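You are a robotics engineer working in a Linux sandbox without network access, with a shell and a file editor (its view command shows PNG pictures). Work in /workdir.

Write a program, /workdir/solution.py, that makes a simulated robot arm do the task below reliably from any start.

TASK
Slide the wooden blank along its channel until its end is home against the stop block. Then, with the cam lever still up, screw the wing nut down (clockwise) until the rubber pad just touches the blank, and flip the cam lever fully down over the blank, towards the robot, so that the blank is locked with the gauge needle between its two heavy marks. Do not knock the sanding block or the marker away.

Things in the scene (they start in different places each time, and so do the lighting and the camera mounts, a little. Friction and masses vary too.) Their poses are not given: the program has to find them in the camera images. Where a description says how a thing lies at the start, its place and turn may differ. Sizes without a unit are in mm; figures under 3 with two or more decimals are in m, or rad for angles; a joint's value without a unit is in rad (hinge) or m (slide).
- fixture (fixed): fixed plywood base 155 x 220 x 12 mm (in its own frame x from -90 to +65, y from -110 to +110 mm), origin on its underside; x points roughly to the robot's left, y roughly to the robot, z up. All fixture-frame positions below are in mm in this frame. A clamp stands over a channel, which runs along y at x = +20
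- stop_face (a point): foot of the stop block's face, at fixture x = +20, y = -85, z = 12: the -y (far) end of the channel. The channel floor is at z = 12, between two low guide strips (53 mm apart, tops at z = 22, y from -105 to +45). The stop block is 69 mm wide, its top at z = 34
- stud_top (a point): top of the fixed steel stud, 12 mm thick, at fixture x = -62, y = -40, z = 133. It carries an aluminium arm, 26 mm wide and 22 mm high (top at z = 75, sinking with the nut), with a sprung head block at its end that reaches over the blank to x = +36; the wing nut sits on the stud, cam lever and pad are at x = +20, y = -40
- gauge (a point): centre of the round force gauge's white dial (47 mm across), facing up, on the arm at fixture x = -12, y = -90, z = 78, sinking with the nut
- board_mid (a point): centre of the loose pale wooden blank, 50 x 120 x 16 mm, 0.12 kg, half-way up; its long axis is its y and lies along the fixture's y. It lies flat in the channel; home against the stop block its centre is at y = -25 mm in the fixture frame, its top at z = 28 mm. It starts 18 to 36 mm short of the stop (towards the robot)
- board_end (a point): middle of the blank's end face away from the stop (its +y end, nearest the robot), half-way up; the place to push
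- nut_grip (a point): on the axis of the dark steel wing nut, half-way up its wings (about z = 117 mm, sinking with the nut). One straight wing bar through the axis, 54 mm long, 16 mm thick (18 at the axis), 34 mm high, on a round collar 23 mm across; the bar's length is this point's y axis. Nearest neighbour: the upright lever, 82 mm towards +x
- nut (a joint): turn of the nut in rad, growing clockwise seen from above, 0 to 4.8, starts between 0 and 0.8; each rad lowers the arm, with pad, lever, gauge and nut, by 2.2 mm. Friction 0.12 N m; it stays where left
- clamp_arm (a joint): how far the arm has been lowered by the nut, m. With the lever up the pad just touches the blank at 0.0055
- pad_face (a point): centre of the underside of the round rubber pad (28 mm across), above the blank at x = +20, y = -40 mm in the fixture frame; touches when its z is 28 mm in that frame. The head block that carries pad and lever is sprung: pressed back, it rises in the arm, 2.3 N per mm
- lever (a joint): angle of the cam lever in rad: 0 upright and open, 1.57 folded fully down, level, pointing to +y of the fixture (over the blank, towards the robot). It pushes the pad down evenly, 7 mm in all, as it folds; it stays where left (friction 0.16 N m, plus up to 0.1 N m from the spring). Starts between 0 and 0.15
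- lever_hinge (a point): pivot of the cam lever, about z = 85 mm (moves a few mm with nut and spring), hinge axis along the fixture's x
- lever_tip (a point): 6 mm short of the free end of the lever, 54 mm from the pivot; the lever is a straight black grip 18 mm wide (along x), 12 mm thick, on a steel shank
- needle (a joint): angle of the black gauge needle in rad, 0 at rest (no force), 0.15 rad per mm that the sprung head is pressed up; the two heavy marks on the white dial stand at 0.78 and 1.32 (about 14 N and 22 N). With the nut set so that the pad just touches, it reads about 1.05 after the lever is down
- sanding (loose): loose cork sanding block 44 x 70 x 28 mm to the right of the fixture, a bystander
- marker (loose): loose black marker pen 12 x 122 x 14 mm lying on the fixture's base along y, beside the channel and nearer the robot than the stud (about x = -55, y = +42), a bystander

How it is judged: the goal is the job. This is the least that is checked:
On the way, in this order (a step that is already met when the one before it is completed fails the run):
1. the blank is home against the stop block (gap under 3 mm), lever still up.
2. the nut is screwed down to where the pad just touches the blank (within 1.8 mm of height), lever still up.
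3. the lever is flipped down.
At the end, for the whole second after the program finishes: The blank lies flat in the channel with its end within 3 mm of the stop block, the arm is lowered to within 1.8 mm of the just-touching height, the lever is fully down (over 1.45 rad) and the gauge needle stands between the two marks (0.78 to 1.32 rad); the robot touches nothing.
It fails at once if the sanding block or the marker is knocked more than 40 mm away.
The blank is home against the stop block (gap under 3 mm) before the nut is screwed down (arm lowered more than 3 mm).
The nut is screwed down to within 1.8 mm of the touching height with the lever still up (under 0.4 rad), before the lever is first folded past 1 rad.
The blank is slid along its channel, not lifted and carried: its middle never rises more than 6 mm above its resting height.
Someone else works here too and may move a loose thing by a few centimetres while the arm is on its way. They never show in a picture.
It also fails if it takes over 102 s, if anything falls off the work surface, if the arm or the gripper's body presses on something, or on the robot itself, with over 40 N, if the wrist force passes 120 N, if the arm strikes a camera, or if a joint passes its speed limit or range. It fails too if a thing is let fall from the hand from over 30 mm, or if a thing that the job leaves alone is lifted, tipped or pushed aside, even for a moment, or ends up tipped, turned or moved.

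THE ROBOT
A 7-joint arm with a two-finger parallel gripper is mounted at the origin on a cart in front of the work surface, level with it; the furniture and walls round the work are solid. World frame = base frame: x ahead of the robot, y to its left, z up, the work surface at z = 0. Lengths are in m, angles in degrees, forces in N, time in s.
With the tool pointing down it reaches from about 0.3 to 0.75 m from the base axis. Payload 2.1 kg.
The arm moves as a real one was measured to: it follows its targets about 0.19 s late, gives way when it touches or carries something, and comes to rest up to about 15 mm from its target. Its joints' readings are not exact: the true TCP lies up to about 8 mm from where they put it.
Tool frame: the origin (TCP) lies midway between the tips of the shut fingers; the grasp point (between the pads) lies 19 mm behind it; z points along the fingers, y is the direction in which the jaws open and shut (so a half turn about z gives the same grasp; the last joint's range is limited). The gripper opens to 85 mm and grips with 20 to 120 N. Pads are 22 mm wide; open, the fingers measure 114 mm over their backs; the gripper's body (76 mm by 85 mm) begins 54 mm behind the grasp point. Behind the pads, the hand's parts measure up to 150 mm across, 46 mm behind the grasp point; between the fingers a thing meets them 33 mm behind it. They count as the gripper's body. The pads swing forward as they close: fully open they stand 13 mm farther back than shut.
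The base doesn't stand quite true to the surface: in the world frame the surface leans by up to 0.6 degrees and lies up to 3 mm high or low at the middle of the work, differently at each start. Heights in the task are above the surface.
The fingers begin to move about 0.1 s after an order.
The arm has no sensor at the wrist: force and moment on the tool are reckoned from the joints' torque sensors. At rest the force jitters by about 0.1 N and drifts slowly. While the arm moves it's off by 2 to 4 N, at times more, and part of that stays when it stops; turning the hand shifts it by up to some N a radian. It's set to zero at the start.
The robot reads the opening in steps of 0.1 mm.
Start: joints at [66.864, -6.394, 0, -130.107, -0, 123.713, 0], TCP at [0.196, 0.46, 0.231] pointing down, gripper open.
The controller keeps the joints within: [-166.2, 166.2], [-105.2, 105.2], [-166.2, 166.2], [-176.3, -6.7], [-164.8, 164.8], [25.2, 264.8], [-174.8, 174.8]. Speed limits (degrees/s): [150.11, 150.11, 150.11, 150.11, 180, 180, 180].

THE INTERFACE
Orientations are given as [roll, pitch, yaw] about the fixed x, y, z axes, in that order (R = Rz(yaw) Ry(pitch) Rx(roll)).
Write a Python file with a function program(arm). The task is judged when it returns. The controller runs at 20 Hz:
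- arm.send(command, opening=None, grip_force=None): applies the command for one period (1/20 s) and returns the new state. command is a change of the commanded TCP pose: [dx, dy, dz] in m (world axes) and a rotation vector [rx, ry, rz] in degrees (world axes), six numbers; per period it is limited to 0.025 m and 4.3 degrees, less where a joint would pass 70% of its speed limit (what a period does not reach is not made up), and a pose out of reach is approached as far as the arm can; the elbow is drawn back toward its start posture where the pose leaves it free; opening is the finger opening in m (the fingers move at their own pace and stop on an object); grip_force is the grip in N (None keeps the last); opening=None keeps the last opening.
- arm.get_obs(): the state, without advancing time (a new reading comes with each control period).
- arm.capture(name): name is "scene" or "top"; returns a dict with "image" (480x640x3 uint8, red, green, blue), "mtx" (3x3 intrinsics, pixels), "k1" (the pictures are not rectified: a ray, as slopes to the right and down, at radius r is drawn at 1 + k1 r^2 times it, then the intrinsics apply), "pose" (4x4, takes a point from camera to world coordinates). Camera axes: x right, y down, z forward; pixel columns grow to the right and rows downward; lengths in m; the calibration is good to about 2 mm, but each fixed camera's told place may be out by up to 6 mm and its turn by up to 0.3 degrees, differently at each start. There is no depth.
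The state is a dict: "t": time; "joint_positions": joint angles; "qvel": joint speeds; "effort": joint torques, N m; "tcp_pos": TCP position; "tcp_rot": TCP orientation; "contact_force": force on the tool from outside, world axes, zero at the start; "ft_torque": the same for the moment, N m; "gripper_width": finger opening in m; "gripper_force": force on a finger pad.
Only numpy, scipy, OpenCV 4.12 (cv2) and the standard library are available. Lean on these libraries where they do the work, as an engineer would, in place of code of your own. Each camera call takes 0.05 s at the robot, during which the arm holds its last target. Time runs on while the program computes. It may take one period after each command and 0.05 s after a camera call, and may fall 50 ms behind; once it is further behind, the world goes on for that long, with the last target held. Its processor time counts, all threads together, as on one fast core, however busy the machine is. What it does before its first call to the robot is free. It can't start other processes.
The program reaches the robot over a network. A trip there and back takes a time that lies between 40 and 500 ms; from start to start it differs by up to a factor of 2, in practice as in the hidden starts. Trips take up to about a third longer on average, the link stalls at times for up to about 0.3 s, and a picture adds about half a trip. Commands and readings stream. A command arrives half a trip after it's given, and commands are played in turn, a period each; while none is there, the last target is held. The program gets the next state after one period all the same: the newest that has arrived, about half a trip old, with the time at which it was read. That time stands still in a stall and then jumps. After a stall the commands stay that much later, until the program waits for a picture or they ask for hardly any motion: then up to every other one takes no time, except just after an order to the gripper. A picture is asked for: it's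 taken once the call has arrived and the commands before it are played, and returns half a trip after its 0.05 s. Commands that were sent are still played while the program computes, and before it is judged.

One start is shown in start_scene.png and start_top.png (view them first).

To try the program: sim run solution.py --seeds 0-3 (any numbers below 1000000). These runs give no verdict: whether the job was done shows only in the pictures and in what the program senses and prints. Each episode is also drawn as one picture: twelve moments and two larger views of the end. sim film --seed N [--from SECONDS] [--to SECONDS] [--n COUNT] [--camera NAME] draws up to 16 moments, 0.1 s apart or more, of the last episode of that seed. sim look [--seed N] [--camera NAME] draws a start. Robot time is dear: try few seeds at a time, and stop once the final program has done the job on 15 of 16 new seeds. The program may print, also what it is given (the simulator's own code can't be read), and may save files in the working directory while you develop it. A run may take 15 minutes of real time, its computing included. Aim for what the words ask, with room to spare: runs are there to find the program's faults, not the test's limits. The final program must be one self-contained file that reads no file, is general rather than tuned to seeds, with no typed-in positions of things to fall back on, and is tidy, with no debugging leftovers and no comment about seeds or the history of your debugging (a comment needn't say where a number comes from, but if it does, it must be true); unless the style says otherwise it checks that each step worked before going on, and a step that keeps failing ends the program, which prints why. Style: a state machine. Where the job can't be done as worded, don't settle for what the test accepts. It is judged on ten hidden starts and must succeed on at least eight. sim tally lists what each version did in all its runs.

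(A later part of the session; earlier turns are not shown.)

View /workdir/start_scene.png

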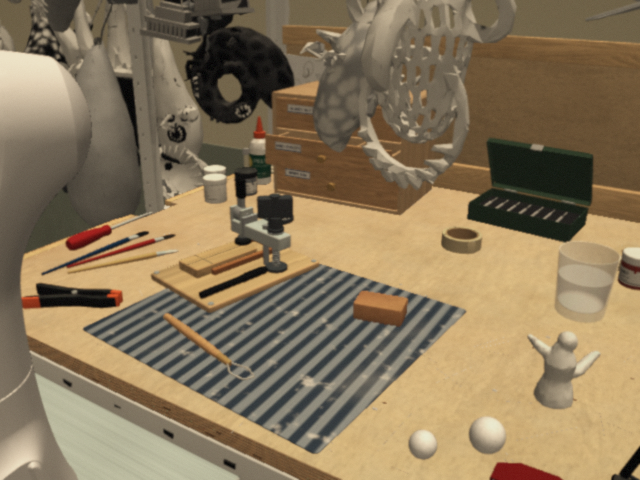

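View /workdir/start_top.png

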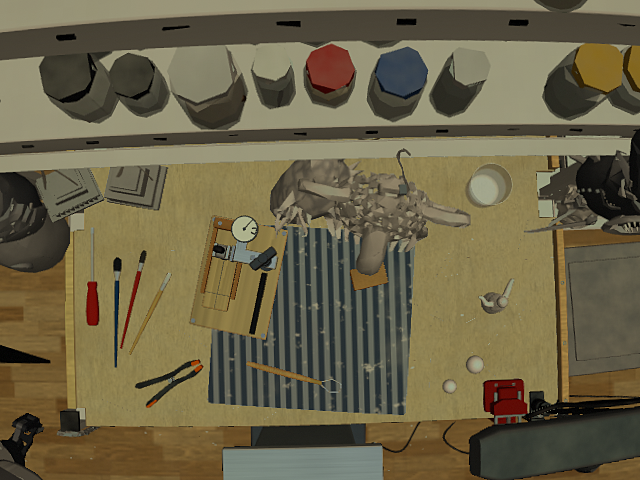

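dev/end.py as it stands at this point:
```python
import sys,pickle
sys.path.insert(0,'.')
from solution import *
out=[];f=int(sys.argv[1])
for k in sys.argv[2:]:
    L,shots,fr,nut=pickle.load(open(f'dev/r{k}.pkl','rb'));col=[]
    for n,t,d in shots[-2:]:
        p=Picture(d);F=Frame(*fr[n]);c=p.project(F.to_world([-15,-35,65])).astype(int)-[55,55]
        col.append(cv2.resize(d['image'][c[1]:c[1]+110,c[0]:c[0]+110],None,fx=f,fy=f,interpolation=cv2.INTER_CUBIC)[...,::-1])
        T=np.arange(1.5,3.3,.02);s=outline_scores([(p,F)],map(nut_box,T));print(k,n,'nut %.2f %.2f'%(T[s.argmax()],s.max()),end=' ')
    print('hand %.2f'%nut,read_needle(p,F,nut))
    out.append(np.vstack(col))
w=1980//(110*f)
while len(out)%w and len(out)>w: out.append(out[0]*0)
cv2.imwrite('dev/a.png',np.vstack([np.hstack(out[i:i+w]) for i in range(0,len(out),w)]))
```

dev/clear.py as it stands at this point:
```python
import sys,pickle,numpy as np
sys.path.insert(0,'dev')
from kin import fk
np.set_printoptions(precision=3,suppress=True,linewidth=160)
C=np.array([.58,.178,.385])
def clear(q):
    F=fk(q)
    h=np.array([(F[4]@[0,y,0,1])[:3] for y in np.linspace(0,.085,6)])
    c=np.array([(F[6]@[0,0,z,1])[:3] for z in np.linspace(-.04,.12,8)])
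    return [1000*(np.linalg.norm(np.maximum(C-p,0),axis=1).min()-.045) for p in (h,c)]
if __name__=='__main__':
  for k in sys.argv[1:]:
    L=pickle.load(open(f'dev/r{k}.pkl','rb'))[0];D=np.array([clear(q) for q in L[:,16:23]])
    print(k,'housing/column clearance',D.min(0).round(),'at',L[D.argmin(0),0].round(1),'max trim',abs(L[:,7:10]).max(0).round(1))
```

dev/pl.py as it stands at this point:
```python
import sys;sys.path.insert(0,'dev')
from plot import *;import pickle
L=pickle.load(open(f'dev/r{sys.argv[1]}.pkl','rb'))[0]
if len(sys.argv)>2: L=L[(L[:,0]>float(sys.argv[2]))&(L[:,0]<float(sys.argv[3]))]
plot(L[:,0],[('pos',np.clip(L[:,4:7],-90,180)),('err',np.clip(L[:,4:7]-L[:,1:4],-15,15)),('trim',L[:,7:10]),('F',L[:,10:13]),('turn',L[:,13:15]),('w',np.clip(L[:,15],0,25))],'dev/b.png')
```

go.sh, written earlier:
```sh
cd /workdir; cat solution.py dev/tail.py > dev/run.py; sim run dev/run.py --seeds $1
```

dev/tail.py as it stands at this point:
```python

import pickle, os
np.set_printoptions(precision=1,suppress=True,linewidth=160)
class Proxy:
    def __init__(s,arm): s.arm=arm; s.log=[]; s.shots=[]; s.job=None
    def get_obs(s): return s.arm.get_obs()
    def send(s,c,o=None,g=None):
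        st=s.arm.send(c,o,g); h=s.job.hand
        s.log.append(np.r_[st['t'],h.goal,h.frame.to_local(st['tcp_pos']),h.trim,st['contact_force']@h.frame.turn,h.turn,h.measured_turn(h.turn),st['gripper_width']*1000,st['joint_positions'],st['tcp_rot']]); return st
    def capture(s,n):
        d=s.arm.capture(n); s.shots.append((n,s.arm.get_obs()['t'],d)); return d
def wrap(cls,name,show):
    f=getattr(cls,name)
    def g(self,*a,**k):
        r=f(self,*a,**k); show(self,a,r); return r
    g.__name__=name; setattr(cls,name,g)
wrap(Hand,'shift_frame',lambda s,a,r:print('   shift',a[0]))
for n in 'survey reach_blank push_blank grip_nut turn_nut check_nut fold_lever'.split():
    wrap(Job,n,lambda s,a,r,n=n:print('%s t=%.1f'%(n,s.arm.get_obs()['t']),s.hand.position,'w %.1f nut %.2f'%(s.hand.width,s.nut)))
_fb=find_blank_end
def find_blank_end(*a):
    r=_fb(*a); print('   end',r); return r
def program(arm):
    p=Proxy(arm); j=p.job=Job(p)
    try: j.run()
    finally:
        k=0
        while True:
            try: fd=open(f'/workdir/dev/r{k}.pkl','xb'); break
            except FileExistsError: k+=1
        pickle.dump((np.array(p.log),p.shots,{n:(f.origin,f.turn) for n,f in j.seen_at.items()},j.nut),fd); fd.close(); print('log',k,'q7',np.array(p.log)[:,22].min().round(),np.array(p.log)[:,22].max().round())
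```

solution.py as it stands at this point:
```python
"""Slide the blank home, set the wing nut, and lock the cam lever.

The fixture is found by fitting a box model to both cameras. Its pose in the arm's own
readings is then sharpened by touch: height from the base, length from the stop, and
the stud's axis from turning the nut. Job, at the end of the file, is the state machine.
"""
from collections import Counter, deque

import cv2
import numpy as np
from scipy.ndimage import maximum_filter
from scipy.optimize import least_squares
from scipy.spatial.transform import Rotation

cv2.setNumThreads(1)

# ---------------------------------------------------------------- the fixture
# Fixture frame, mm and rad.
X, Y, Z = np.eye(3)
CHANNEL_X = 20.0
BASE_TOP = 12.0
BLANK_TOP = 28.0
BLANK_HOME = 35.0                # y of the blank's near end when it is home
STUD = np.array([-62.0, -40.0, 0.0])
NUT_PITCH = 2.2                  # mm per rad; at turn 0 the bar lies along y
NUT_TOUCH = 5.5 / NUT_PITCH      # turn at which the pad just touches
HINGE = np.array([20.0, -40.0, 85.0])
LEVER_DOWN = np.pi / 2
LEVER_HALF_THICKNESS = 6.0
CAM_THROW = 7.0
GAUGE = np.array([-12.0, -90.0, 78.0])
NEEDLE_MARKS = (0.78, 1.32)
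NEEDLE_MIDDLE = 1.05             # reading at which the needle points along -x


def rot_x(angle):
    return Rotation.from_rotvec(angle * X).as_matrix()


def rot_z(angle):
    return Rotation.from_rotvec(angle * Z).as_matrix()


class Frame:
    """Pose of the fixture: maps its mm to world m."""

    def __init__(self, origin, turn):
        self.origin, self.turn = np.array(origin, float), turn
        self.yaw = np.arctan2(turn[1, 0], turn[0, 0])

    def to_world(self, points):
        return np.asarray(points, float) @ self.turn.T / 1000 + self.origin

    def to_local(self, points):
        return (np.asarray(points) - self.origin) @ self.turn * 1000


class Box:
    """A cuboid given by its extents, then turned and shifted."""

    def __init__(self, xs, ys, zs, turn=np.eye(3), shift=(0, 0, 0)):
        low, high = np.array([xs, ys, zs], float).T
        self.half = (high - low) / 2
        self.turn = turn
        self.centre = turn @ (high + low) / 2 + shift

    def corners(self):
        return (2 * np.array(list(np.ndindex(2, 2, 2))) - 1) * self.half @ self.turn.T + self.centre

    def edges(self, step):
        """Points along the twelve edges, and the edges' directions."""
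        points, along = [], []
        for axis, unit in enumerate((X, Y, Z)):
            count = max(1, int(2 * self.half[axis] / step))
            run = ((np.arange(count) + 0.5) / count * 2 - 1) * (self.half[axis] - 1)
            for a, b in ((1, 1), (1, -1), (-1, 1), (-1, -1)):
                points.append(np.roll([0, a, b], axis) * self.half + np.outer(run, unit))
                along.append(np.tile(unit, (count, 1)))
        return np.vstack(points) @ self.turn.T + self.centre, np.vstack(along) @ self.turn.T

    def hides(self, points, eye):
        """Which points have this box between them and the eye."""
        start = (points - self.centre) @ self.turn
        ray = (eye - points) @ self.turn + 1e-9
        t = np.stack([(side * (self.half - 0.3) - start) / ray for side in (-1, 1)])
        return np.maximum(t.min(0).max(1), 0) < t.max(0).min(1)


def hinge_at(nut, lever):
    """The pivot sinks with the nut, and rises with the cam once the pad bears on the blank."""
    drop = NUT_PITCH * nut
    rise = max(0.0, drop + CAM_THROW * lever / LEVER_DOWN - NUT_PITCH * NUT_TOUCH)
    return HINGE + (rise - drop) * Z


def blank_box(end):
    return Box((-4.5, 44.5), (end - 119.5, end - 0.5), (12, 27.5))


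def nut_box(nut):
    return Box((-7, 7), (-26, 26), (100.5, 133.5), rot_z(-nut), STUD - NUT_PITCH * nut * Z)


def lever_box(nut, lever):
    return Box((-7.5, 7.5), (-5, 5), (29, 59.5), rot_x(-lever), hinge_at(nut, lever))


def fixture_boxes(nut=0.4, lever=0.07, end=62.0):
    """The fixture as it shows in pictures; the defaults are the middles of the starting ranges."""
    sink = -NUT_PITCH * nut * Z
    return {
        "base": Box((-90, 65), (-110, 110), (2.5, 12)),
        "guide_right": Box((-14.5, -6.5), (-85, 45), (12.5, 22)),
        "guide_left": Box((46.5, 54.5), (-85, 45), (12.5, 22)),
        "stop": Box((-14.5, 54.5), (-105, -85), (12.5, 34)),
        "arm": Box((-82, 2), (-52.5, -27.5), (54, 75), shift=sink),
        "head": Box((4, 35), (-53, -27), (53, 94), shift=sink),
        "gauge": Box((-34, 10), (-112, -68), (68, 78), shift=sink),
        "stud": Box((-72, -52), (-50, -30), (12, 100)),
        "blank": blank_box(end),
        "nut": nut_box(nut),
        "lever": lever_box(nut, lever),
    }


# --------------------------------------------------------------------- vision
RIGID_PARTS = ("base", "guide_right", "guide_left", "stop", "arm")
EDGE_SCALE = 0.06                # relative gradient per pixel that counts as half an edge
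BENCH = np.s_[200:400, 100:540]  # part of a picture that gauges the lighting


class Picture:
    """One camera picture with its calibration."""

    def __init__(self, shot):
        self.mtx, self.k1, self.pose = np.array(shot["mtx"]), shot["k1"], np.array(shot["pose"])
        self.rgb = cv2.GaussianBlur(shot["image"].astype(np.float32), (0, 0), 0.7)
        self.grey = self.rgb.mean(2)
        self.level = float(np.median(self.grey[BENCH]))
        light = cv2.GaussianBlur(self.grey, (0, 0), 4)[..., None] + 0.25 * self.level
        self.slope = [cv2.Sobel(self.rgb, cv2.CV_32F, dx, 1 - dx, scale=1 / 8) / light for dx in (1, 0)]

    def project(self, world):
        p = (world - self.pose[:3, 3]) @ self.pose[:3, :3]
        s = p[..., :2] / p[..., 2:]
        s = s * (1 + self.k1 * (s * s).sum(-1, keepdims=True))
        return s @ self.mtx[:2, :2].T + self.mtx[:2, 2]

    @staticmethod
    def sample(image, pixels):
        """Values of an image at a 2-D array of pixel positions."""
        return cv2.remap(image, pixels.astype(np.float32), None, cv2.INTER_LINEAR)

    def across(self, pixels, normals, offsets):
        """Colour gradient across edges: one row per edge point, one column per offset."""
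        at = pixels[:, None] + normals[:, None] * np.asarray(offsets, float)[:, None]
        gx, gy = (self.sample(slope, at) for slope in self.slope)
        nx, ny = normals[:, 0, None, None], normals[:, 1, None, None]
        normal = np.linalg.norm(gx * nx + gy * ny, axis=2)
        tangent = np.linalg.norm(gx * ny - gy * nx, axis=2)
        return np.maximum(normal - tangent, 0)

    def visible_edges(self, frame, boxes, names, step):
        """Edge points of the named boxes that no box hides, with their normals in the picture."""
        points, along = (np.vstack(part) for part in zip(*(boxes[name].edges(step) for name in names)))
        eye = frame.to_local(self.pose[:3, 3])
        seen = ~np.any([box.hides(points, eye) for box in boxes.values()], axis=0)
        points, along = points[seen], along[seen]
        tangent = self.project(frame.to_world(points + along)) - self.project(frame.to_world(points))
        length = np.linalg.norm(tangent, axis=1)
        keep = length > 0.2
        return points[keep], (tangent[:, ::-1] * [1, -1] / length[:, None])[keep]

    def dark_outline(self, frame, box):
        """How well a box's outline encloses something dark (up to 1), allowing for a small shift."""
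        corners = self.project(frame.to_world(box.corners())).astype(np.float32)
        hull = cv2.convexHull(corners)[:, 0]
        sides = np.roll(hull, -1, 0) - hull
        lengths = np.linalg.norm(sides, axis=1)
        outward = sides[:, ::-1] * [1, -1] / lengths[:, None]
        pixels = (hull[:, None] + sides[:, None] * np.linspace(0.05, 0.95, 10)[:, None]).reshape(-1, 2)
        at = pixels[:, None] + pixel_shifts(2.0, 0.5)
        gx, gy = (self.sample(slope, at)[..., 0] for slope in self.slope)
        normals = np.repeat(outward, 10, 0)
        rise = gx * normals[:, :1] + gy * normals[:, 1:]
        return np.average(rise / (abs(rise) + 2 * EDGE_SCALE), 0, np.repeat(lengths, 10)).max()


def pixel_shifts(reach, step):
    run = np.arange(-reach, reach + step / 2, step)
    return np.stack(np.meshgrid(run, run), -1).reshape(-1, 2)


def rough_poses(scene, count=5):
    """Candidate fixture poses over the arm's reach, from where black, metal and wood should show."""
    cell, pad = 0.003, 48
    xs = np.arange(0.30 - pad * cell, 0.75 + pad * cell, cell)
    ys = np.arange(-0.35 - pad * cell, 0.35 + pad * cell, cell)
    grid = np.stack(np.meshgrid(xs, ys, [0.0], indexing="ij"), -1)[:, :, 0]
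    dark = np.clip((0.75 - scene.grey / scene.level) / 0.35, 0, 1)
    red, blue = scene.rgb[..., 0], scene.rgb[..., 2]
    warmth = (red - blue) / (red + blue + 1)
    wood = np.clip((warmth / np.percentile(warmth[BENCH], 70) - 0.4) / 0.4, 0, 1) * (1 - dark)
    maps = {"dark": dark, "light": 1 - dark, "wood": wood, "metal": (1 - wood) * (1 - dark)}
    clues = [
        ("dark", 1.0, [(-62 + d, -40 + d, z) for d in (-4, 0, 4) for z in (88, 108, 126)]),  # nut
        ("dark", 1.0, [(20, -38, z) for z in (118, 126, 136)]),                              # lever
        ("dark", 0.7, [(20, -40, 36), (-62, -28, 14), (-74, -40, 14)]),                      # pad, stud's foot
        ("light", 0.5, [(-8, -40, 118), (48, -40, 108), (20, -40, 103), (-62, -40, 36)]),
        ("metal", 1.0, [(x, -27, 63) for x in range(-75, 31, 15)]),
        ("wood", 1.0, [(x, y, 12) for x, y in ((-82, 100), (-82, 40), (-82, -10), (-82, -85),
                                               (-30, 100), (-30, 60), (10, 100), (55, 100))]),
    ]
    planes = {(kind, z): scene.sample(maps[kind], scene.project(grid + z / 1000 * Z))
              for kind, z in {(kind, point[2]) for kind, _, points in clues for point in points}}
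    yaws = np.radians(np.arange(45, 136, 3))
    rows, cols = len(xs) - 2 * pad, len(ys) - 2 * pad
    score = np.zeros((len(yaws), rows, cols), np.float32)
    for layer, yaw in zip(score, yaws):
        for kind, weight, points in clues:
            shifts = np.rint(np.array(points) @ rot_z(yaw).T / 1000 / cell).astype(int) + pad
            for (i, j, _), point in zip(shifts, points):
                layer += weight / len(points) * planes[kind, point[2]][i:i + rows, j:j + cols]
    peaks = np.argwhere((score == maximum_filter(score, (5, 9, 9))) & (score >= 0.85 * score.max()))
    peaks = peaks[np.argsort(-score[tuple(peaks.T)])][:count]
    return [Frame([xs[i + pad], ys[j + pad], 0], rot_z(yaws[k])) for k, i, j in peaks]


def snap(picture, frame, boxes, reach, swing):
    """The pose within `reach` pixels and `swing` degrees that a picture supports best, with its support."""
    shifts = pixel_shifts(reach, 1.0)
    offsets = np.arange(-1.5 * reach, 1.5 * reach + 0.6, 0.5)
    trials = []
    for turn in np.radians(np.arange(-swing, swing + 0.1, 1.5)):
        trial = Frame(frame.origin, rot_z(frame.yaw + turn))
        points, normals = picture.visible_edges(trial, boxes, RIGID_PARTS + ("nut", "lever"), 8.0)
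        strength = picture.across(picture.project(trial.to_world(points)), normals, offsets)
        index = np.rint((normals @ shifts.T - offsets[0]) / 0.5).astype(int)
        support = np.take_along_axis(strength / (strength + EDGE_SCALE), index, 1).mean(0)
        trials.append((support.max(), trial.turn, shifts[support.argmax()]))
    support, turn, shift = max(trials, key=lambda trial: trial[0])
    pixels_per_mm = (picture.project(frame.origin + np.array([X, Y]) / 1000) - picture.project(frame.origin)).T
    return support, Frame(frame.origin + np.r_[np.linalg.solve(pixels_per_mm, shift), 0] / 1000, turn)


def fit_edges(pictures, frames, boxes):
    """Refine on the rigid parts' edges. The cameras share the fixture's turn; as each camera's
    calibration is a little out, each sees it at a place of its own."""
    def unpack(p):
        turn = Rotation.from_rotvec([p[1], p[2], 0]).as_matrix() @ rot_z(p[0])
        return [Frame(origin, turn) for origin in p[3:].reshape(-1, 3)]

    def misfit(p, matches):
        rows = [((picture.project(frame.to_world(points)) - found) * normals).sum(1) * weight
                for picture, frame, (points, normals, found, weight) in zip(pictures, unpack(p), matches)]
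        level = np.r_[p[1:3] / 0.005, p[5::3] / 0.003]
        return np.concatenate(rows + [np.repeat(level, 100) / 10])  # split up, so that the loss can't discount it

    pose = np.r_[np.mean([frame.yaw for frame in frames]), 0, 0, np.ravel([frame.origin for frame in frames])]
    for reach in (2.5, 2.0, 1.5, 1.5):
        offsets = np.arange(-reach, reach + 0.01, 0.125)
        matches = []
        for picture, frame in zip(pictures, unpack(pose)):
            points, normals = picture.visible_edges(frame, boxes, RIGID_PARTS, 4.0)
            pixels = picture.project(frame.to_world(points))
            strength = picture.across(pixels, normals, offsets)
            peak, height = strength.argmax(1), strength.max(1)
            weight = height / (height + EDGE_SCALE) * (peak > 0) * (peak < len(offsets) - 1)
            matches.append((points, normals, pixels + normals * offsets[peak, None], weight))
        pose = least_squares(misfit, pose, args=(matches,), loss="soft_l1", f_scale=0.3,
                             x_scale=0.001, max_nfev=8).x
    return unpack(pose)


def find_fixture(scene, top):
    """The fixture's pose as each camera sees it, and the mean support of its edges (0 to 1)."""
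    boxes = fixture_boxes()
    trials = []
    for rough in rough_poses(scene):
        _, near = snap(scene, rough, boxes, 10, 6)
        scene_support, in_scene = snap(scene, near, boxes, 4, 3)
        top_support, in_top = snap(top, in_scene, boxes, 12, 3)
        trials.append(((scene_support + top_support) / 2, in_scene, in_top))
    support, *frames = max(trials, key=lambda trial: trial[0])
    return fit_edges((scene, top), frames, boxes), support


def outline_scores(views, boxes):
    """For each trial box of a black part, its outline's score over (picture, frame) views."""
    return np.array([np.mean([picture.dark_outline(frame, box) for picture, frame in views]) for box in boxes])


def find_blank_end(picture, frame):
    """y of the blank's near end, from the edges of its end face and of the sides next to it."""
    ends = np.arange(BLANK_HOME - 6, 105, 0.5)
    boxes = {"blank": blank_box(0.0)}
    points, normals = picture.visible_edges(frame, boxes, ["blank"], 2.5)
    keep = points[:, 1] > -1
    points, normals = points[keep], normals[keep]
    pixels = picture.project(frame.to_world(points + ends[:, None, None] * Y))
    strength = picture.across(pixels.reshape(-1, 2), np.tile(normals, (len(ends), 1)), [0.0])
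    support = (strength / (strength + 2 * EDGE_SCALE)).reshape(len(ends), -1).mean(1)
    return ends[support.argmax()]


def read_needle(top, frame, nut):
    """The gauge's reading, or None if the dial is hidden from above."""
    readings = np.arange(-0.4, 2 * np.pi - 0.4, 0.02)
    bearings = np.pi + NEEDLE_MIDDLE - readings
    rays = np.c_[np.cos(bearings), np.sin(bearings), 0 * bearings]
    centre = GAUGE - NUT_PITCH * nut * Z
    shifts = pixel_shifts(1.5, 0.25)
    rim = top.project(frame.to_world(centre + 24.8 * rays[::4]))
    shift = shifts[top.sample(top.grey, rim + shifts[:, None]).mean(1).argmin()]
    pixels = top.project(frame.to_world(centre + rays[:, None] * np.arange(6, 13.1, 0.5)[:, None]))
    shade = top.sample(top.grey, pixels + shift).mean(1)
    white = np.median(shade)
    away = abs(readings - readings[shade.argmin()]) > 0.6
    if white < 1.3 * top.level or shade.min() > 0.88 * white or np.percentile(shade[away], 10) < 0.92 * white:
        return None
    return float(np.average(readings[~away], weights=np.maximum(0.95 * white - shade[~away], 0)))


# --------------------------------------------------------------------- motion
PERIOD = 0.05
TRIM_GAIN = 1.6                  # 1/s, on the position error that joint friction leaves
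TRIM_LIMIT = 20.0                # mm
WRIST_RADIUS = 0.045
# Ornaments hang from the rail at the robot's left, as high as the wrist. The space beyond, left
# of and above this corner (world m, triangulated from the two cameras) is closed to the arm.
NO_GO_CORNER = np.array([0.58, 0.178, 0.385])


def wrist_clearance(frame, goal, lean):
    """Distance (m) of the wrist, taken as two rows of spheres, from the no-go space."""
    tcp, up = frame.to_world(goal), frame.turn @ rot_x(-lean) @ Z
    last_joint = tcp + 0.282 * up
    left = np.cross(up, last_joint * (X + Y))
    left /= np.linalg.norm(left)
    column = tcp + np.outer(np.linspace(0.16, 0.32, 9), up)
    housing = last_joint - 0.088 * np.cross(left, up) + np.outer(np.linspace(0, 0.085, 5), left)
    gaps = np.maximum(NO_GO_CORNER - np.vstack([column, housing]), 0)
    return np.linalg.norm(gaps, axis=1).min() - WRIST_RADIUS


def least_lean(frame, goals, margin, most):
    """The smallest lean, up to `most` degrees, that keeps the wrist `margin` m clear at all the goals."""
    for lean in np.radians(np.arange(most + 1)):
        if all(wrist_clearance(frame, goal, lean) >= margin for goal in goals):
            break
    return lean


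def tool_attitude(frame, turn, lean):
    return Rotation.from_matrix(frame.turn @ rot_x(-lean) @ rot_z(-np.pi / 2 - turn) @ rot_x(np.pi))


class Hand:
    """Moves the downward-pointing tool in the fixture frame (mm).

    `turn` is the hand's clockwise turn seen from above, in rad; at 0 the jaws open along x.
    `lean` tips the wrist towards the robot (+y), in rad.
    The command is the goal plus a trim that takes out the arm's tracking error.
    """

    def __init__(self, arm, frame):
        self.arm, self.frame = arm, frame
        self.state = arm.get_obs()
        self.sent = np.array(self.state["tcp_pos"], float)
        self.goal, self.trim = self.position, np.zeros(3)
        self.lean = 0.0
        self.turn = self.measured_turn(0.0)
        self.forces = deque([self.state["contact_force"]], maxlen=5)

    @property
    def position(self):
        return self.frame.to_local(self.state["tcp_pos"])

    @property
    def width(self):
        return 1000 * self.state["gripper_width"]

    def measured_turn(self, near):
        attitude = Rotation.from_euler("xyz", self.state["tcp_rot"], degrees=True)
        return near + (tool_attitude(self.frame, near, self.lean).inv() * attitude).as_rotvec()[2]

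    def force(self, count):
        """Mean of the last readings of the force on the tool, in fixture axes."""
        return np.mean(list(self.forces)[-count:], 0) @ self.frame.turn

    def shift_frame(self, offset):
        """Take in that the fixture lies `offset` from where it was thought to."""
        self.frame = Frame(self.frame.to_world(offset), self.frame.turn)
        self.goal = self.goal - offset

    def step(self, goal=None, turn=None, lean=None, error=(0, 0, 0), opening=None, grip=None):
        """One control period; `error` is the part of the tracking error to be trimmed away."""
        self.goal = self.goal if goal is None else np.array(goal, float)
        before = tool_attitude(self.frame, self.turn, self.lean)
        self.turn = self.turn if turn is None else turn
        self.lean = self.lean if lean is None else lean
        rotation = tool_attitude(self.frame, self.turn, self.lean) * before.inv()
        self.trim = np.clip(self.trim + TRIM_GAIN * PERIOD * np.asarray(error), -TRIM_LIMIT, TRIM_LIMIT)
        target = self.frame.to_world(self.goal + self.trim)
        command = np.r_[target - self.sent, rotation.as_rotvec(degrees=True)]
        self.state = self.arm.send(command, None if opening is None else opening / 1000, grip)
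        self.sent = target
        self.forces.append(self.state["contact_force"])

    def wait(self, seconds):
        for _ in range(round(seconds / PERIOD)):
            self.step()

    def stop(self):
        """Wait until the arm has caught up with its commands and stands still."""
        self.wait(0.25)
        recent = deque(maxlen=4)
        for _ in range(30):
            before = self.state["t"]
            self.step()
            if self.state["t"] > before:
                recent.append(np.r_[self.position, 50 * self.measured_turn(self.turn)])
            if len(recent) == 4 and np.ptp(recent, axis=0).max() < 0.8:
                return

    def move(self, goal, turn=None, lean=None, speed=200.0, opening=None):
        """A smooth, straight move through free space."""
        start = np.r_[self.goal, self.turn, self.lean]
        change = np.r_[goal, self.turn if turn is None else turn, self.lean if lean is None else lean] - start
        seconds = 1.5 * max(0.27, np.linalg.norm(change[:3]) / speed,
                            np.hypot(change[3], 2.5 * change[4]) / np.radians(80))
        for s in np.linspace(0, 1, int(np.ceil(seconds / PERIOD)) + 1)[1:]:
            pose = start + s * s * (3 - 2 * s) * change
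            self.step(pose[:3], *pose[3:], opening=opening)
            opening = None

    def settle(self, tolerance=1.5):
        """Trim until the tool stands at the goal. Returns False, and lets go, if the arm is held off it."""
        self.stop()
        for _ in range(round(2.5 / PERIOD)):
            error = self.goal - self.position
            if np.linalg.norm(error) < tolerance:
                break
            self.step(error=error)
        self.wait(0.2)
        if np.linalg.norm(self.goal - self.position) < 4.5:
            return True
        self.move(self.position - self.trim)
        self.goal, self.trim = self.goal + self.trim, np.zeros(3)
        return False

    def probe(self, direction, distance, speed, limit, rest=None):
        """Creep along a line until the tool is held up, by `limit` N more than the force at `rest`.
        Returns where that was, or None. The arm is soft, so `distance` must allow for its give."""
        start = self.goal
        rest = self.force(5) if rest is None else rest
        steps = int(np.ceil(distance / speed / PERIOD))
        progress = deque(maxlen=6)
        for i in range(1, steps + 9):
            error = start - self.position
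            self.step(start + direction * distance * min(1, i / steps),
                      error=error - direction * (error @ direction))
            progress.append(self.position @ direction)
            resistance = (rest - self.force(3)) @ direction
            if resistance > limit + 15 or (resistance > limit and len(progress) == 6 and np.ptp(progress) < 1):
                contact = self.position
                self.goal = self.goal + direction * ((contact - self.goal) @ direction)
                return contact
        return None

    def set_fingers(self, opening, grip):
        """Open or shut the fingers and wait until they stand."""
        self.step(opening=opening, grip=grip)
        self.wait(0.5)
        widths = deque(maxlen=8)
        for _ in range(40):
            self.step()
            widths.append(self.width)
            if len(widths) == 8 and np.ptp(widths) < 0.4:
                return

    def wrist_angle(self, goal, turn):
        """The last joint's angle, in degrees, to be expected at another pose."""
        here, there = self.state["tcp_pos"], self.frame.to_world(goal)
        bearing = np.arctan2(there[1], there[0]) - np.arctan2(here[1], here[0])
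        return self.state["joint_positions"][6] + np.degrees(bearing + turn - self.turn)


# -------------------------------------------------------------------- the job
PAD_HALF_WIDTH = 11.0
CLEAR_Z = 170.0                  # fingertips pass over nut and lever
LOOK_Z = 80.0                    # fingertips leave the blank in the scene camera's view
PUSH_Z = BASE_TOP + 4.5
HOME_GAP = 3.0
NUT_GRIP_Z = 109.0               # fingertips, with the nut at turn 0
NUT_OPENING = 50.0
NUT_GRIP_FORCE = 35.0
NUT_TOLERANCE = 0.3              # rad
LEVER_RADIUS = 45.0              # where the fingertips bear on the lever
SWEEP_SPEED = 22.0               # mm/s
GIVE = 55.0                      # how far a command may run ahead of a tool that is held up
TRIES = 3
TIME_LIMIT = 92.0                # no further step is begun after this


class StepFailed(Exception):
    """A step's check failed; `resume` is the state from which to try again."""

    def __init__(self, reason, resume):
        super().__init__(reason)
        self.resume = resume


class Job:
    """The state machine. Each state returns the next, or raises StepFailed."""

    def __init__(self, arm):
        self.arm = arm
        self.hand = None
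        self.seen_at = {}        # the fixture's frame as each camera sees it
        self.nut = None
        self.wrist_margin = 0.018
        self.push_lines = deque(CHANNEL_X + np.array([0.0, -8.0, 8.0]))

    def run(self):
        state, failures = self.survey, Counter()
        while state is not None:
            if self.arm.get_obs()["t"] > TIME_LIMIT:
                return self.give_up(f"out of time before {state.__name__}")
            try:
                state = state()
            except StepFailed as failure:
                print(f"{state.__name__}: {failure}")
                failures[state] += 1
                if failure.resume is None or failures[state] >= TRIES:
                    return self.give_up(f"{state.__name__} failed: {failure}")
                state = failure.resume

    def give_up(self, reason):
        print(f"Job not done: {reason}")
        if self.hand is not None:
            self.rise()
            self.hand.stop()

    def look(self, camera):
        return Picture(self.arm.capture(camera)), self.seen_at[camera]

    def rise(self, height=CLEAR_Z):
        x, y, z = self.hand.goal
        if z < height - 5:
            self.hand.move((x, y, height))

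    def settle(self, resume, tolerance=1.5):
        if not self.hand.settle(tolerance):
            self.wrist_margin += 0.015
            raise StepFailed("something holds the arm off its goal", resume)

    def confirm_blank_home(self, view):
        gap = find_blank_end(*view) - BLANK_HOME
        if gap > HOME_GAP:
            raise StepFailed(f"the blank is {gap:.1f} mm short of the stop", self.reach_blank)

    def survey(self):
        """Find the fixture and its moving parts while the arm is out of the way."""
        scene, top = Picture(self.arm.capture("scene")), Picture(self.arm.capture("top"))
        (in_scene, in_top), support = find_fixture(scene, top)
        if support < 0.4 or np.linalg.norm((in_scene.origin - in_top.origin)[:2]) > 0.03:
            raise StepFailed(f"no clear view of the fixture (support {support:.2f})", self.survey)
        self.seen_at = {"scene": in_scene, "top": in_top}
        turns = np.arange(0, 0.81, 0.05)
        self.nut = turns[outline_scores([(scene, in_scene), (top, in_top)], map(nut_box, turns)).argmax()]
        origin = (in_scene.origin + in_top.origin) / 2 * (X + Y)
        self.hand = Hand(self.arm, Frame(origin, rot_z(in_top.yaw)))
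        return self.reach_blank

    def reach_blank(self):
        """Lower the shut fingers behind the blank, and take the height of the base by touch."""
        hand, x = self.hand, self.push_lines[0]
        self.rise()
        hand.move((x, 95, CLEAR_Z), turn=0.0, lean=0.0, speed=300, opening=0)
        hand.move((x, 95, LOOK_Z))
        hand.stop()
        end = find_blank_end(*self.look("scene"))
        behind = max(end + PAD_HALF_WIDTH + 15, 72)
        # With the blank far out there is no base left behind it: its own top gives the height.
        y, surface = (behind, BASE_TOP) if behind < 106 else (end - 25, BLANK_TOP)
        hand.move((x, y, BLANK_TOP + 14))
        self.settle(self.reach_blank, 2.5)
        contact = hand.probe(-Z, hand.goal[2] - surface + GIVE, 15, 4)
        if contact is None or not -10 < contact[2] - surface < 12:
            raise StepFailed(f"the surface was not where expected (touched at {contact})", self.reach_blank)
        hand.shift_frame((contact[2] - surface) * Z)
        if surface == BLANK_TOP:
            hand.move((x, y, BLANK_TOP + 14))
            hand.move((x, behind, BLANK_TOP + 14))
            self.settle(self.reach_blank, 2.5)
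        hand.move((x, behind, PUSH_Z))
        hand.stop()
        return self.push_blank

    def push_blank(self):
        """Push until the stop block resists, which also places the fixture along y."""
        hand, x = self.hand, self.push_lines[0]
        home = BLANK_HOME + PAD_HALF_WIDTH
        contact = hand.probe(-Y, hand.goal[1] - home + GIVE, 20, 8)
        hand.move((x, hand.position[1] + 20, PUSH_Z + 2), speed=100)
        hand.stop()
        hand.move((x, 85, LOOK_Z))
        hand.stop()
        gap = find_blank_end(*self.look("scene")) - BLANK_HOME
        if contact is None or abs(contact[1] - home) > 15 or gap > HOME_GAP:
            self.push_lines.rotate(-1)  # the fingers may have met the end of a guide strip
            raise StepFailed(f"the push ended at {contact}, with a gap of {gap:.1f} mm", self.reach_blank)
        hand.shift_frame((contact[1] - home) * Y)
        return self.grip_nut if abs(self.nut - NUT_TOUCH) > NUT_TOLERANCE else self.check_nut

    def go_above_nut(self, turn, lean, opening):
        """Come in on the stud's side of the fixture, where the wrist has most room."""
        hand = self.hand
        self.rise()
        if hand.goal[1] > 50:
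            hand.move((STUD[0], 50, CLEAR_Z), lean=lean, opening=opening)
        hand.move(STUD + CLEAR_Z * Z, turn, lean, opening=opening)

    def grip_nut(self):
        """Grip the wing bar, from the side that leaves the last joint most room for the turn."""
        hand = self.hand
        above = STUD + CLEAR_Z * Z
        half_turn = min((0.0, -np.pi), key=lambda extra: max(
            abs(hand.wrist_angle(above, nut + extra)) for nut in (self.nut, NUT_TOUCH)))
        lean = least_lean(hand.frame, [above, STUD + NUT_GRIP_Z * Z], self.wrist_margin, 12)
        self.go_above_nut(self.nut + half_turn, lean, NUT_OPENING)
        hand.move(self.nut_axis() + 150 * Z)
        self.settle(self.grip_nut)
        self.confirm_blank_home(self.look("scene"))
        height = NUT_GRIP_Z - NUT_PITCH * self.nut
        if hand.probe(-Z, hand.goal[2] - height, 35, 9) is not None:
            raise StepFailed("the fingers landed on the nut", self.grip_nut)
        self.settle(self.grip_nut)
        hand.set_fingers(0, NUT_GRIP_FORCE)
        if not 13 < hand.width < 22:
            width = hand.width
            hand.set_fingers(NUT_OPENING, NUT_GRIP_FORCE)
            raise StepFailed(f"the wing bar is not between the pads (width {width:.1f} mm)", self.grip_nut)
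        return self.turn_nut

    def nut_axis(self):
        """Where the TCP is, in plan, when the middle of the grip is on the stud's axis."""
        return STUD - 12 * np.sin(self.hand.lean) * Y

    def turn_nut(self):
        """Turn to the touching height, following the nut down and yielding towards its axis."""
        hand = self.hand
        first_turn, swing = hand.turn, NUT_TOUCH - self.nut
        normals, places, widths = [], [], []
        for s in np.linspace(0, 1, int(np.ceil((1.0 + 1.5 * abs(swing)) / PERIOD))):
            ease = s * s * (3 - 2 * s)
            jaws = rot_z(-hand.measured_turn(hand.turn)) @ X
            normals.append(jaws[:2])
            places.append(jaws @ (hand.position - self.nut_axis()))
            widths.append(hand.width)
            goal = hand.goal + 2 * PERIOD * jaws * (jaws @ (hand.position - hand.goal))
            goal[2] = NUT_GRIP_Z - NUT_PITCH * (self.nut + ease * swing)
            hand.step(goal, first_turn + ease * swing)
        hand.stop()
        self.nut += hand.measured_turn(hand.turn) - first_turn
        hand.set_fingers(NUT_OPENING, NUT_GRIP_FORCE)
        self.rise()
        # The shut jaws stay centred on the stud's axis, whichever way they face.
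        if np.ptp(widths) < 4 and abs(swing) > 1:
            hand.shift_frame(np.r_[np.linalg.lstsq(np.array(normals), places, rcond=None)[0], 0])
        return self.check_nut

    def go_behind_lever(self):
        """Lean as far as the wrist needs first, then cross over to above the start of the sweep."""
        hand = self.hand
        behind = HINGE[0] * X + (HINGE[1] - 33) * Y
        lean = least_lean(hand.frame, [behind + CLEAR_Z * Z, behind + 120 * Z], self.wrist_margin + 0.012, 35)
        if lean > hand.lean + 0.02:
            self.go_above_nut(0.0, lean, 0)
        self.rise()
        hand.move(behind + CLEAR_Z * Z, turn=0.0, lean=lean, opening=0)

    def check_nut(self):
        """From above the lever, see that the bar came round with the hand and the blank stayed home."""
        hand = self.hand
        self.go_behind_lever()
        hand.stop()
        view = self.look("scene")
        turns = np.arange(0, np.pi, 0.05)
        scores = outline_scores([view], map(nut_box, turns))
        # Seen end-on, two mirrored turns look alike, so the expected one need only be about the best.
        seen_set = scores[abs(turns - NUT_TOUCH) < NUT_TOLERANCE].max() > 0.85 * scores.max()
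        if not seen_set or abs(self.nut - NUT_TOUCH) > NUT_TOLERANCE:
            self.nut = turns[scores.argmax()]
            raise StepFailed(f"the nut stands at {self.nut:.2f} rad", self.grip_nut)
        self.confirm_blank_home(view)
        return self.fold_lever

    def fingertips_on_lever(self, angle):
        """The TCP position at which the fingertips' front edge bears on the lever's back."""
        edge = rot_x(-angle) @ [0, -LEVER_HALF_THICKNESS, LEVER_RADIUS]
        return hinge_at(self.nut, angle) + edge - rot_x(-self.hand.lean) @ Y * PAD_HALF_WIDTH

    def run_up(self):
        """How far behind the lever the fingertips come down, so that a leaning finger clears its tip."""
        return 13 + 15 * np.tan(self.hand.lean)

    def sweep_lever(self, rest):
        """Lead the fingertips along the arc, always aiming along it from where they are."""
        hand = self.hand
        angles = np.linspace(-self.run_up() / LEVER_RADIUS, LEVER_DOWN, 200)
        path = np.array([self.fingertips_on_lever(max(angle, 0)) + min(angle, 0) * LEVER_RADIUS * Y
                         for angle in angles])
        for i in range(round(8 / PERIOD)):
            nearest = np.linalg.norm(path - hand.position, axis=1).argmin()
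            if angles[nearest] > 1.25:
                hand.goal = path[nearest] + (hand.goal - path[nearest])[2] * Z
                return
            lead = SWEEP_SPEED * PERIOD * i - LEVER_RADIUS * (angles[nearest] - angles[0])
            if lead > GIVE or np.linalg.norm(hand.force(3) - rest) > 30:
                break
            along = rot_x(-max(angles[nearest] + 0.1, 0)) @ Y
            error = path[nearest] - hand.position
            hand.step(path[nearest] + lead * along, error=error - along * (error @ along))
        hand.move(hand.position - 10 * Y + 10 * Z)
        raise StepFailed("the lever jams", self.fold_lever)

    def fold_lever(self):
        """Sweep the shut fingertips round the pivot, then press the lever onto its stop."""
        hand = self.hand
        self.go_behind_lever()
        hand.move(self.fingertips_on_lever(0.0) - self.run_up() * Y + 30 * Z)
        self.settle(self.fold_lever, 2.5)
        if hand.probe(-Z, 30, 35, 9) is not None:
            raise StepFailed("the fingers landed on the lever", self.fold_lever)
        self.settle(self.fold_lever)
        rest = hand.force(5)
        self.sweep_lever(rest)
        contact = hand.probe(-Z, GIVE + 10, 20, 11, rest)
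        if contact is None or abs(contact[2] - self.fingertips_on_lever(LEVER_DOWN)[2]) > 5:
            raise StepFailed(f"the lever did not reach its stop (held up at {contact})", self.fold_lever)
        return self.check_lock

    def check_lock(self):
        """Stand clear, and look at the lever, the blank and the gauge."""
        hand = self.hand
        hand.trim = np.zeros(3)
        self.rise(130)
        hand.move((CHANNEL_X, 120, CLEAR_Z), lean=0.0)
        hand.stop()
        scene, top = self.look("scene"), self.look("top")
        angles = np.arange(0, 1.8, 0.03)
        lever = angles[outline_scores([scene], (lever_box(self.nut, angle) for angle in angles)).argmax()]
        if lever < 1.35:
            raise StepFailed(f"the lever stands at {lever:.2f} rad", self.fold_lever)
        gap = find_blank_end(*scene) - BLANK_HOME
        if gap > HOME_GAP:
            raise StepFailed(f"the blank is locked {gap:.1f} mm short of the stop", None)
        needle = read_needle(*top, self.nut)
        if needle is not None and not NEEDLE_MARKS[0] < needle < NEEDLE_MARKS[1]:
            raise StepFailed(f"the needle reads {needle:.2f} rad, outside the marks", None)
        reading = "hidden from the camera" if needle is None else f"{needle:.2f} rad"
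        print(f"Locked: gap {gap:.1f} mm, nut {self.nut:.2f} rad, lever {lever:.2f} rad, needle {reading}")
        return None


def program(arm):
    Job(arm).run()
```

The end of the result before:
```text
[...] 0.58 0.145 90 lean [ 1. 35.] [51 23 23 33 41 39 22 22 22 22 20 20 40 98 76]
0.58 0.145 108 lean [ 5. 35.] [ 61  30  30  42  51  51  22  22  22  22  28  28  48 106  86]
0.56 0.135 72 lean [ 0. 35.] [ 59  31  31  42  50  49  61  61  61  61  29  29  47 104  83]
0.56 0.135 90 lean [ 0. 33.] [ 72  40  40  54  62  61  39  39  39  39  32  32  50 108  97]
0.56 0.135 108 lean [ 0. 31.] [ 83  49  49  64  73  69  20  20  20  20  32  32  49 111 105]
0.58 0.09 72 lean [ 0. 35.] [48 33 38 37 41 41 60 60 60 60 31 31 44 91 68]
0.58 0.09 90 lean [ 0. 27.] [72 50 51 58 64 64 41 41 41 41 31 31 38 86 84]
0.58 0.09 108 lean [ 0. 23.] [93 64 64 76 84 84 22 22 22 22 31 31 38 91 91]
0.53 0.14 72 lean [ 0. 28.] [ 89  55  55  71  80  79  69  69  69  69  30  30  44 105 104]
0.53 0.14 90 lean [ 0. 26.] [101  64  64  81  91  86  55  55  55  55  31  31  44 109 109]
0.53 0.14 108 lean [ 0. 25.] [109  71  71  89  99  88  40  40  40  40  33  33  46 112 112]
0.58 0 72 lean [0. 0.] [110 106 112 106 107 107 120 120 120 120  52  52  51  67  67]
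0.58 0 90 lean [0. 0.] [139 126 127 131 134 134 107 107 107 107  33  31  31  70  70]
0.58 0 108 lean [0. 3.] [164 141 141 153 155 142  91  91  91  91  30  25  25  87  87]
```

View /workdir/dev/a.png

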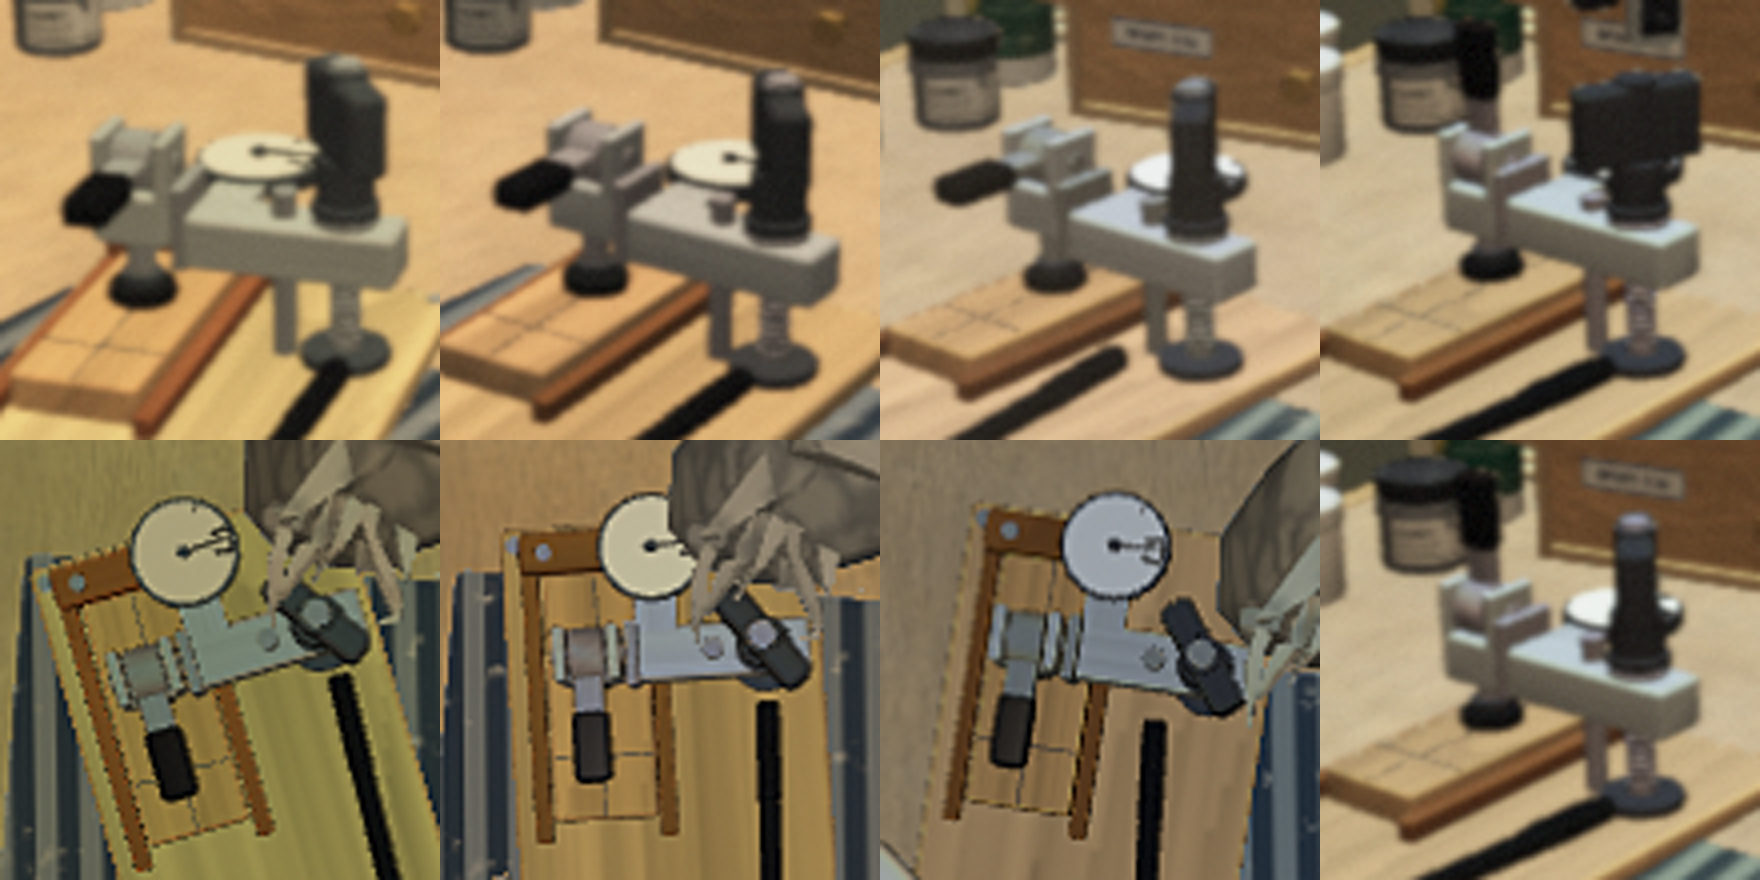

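```bash
cd /workdir; sed -i 's/np.percentile(shade\[away\], 10) < 0.92 \* white/shade[away].min() < 0.94 * white/' solution.py; python3 dev/end.py 4 0 5 7; mkdir -p dev/old; mv dev/r*.pkl dev/old/
cat >> dev/tail.py <<'E'
_ll=least_lean
def least_lean(*a):
    r=_ll(*a); print('   lean',np.degrees(r).round()); return r
E
sed -i "s/print('log',k,/print('log',k,'fix',(j.hand.frame.origin*1000).round(),round(np.degrees(j.hand.frame.yaw)),/" dev/tail.py
sh dev/go.sh 5 | grep -v drawn;  sh dev/go.sh 11 | grep -v drawn; python3 dev/clear.py 0 1; python3 dev/pl.py 0 25 60; sim film --seed 5 --from 32 --to 52 --n 12
```

View /workdir/dev/b.png

```text
0 scene nut 2.54 0.51 0 top nut 2.54 0.35 hand 2.47 0.9811211191150088
5 scene nut 2.48 0.51 5 top nut 2.48 0.46 hand 2.47 None
7 scene nut 2.52 0.46 7 top nut 2.52 0.43 hand 2.48 0.975938332785834
seed 5: ran (49.66 s, 0.72 s of it while the program computed)
  peaks (forces smoothed over 0.04 s; joint_speed as a share of its limit): {'wrist_N': 22.73, 'joint_speed': 0.58}
  printed:
    survey t=1.2 [276.3 399.9 232.2] w 85.4 nut 0.45
       end 59.0
       shift [0.  0.  2.4]
    reach_blank t=10.1 [21.9 81.8 14. ] w 0.0 nut 0.45
       end 34.5
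       shift [-0.  -4.3 -0. ]
    push_blank t=15.5 [21.7 78.1 75.5] w 0.0 nut 0.45
       lean 0.0
       end 34.5
    grip_nut t=25.4 [-67.  -38.6 108.3] w 16.9 nut 0.45
       shift [-5.6  0.4  0. ]
    turn_nut t=31.4 [-59.5 -45.5 116. ] w 50.0 nut 2.48
       lean 34.0
       end 34.5
    check_nut t=34.8 [ 20.  -72.1 169.6] w 0.0 nut 2.48
       lean 34.0
    fold_lever t=45.0 [21.  -3.9 94.7] w -0.0 nut 2.48
       end 34.5
    Locked: gap -0.5 mm, nut 2.48 rad, lever 1.53 rad, needle 0.96 rad
    log 0 fix [561. 129.   2.] 83 q7 -140.0 113.0
1 run
seed 11: ran (48.05 s, 0.33 s of it while the program computed)
  peaks (forces smoothed over 0.04 s; joint_speed as a share of its limit): {'wrist_N': 15.0, 'joint_speed': 0.47}
  printed:
    survey t=0.8 [252.9 405.4 232.1] w 85.4 nut 0.80
       end 69.0
       shift [-0.  -0.  -2.1]
    reach_blank t=10.2 [22.7 91.9 13.9] w 0.0 nut 0.80
       end 35.0
       shift [-0.  -8.5 -0. ]
    push_blank t=17.1 [23.7 83.6 75.6] w 0.0 nut 0.80
       lean 0.0
       end 35.0
    grip_nut t=27.3 [-63.5 -38.4 107.7] w 17.0 nut 0.80
       shift [-2.4  0.8  0. ]
    turn_nut t=32.8 [-60.3 -43.8 110.7] w 50.0 nut 2.47
       lean 0.0
       end 34.5
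    check_nut t=34.4 [ 22.6 -72.7 167.2] w 0.0 nut 2.47
       lean 0.0
    fold_lever t=43.8 [21.2 -7.9 92.5] w -0.0 nut 2.47
       end 35.0
    Locked: gap 0.0 mm, nut 2.47 rad, lever 1.59 rad, needle 0.97 rad
    log 1 fix [522. 100.  -2.] 74 q7 -114.0 36.0
1 run
0 housing/column clearance [39. 30.] at [22.9 13.2] max trim [5.1 4.7 4.2]
1 housing/column clearance [37. 29.] at [38.3 40.4] max trim [ 9.9  8.9 13.4]
picture: /workdir/pics/part_2_5.png
```

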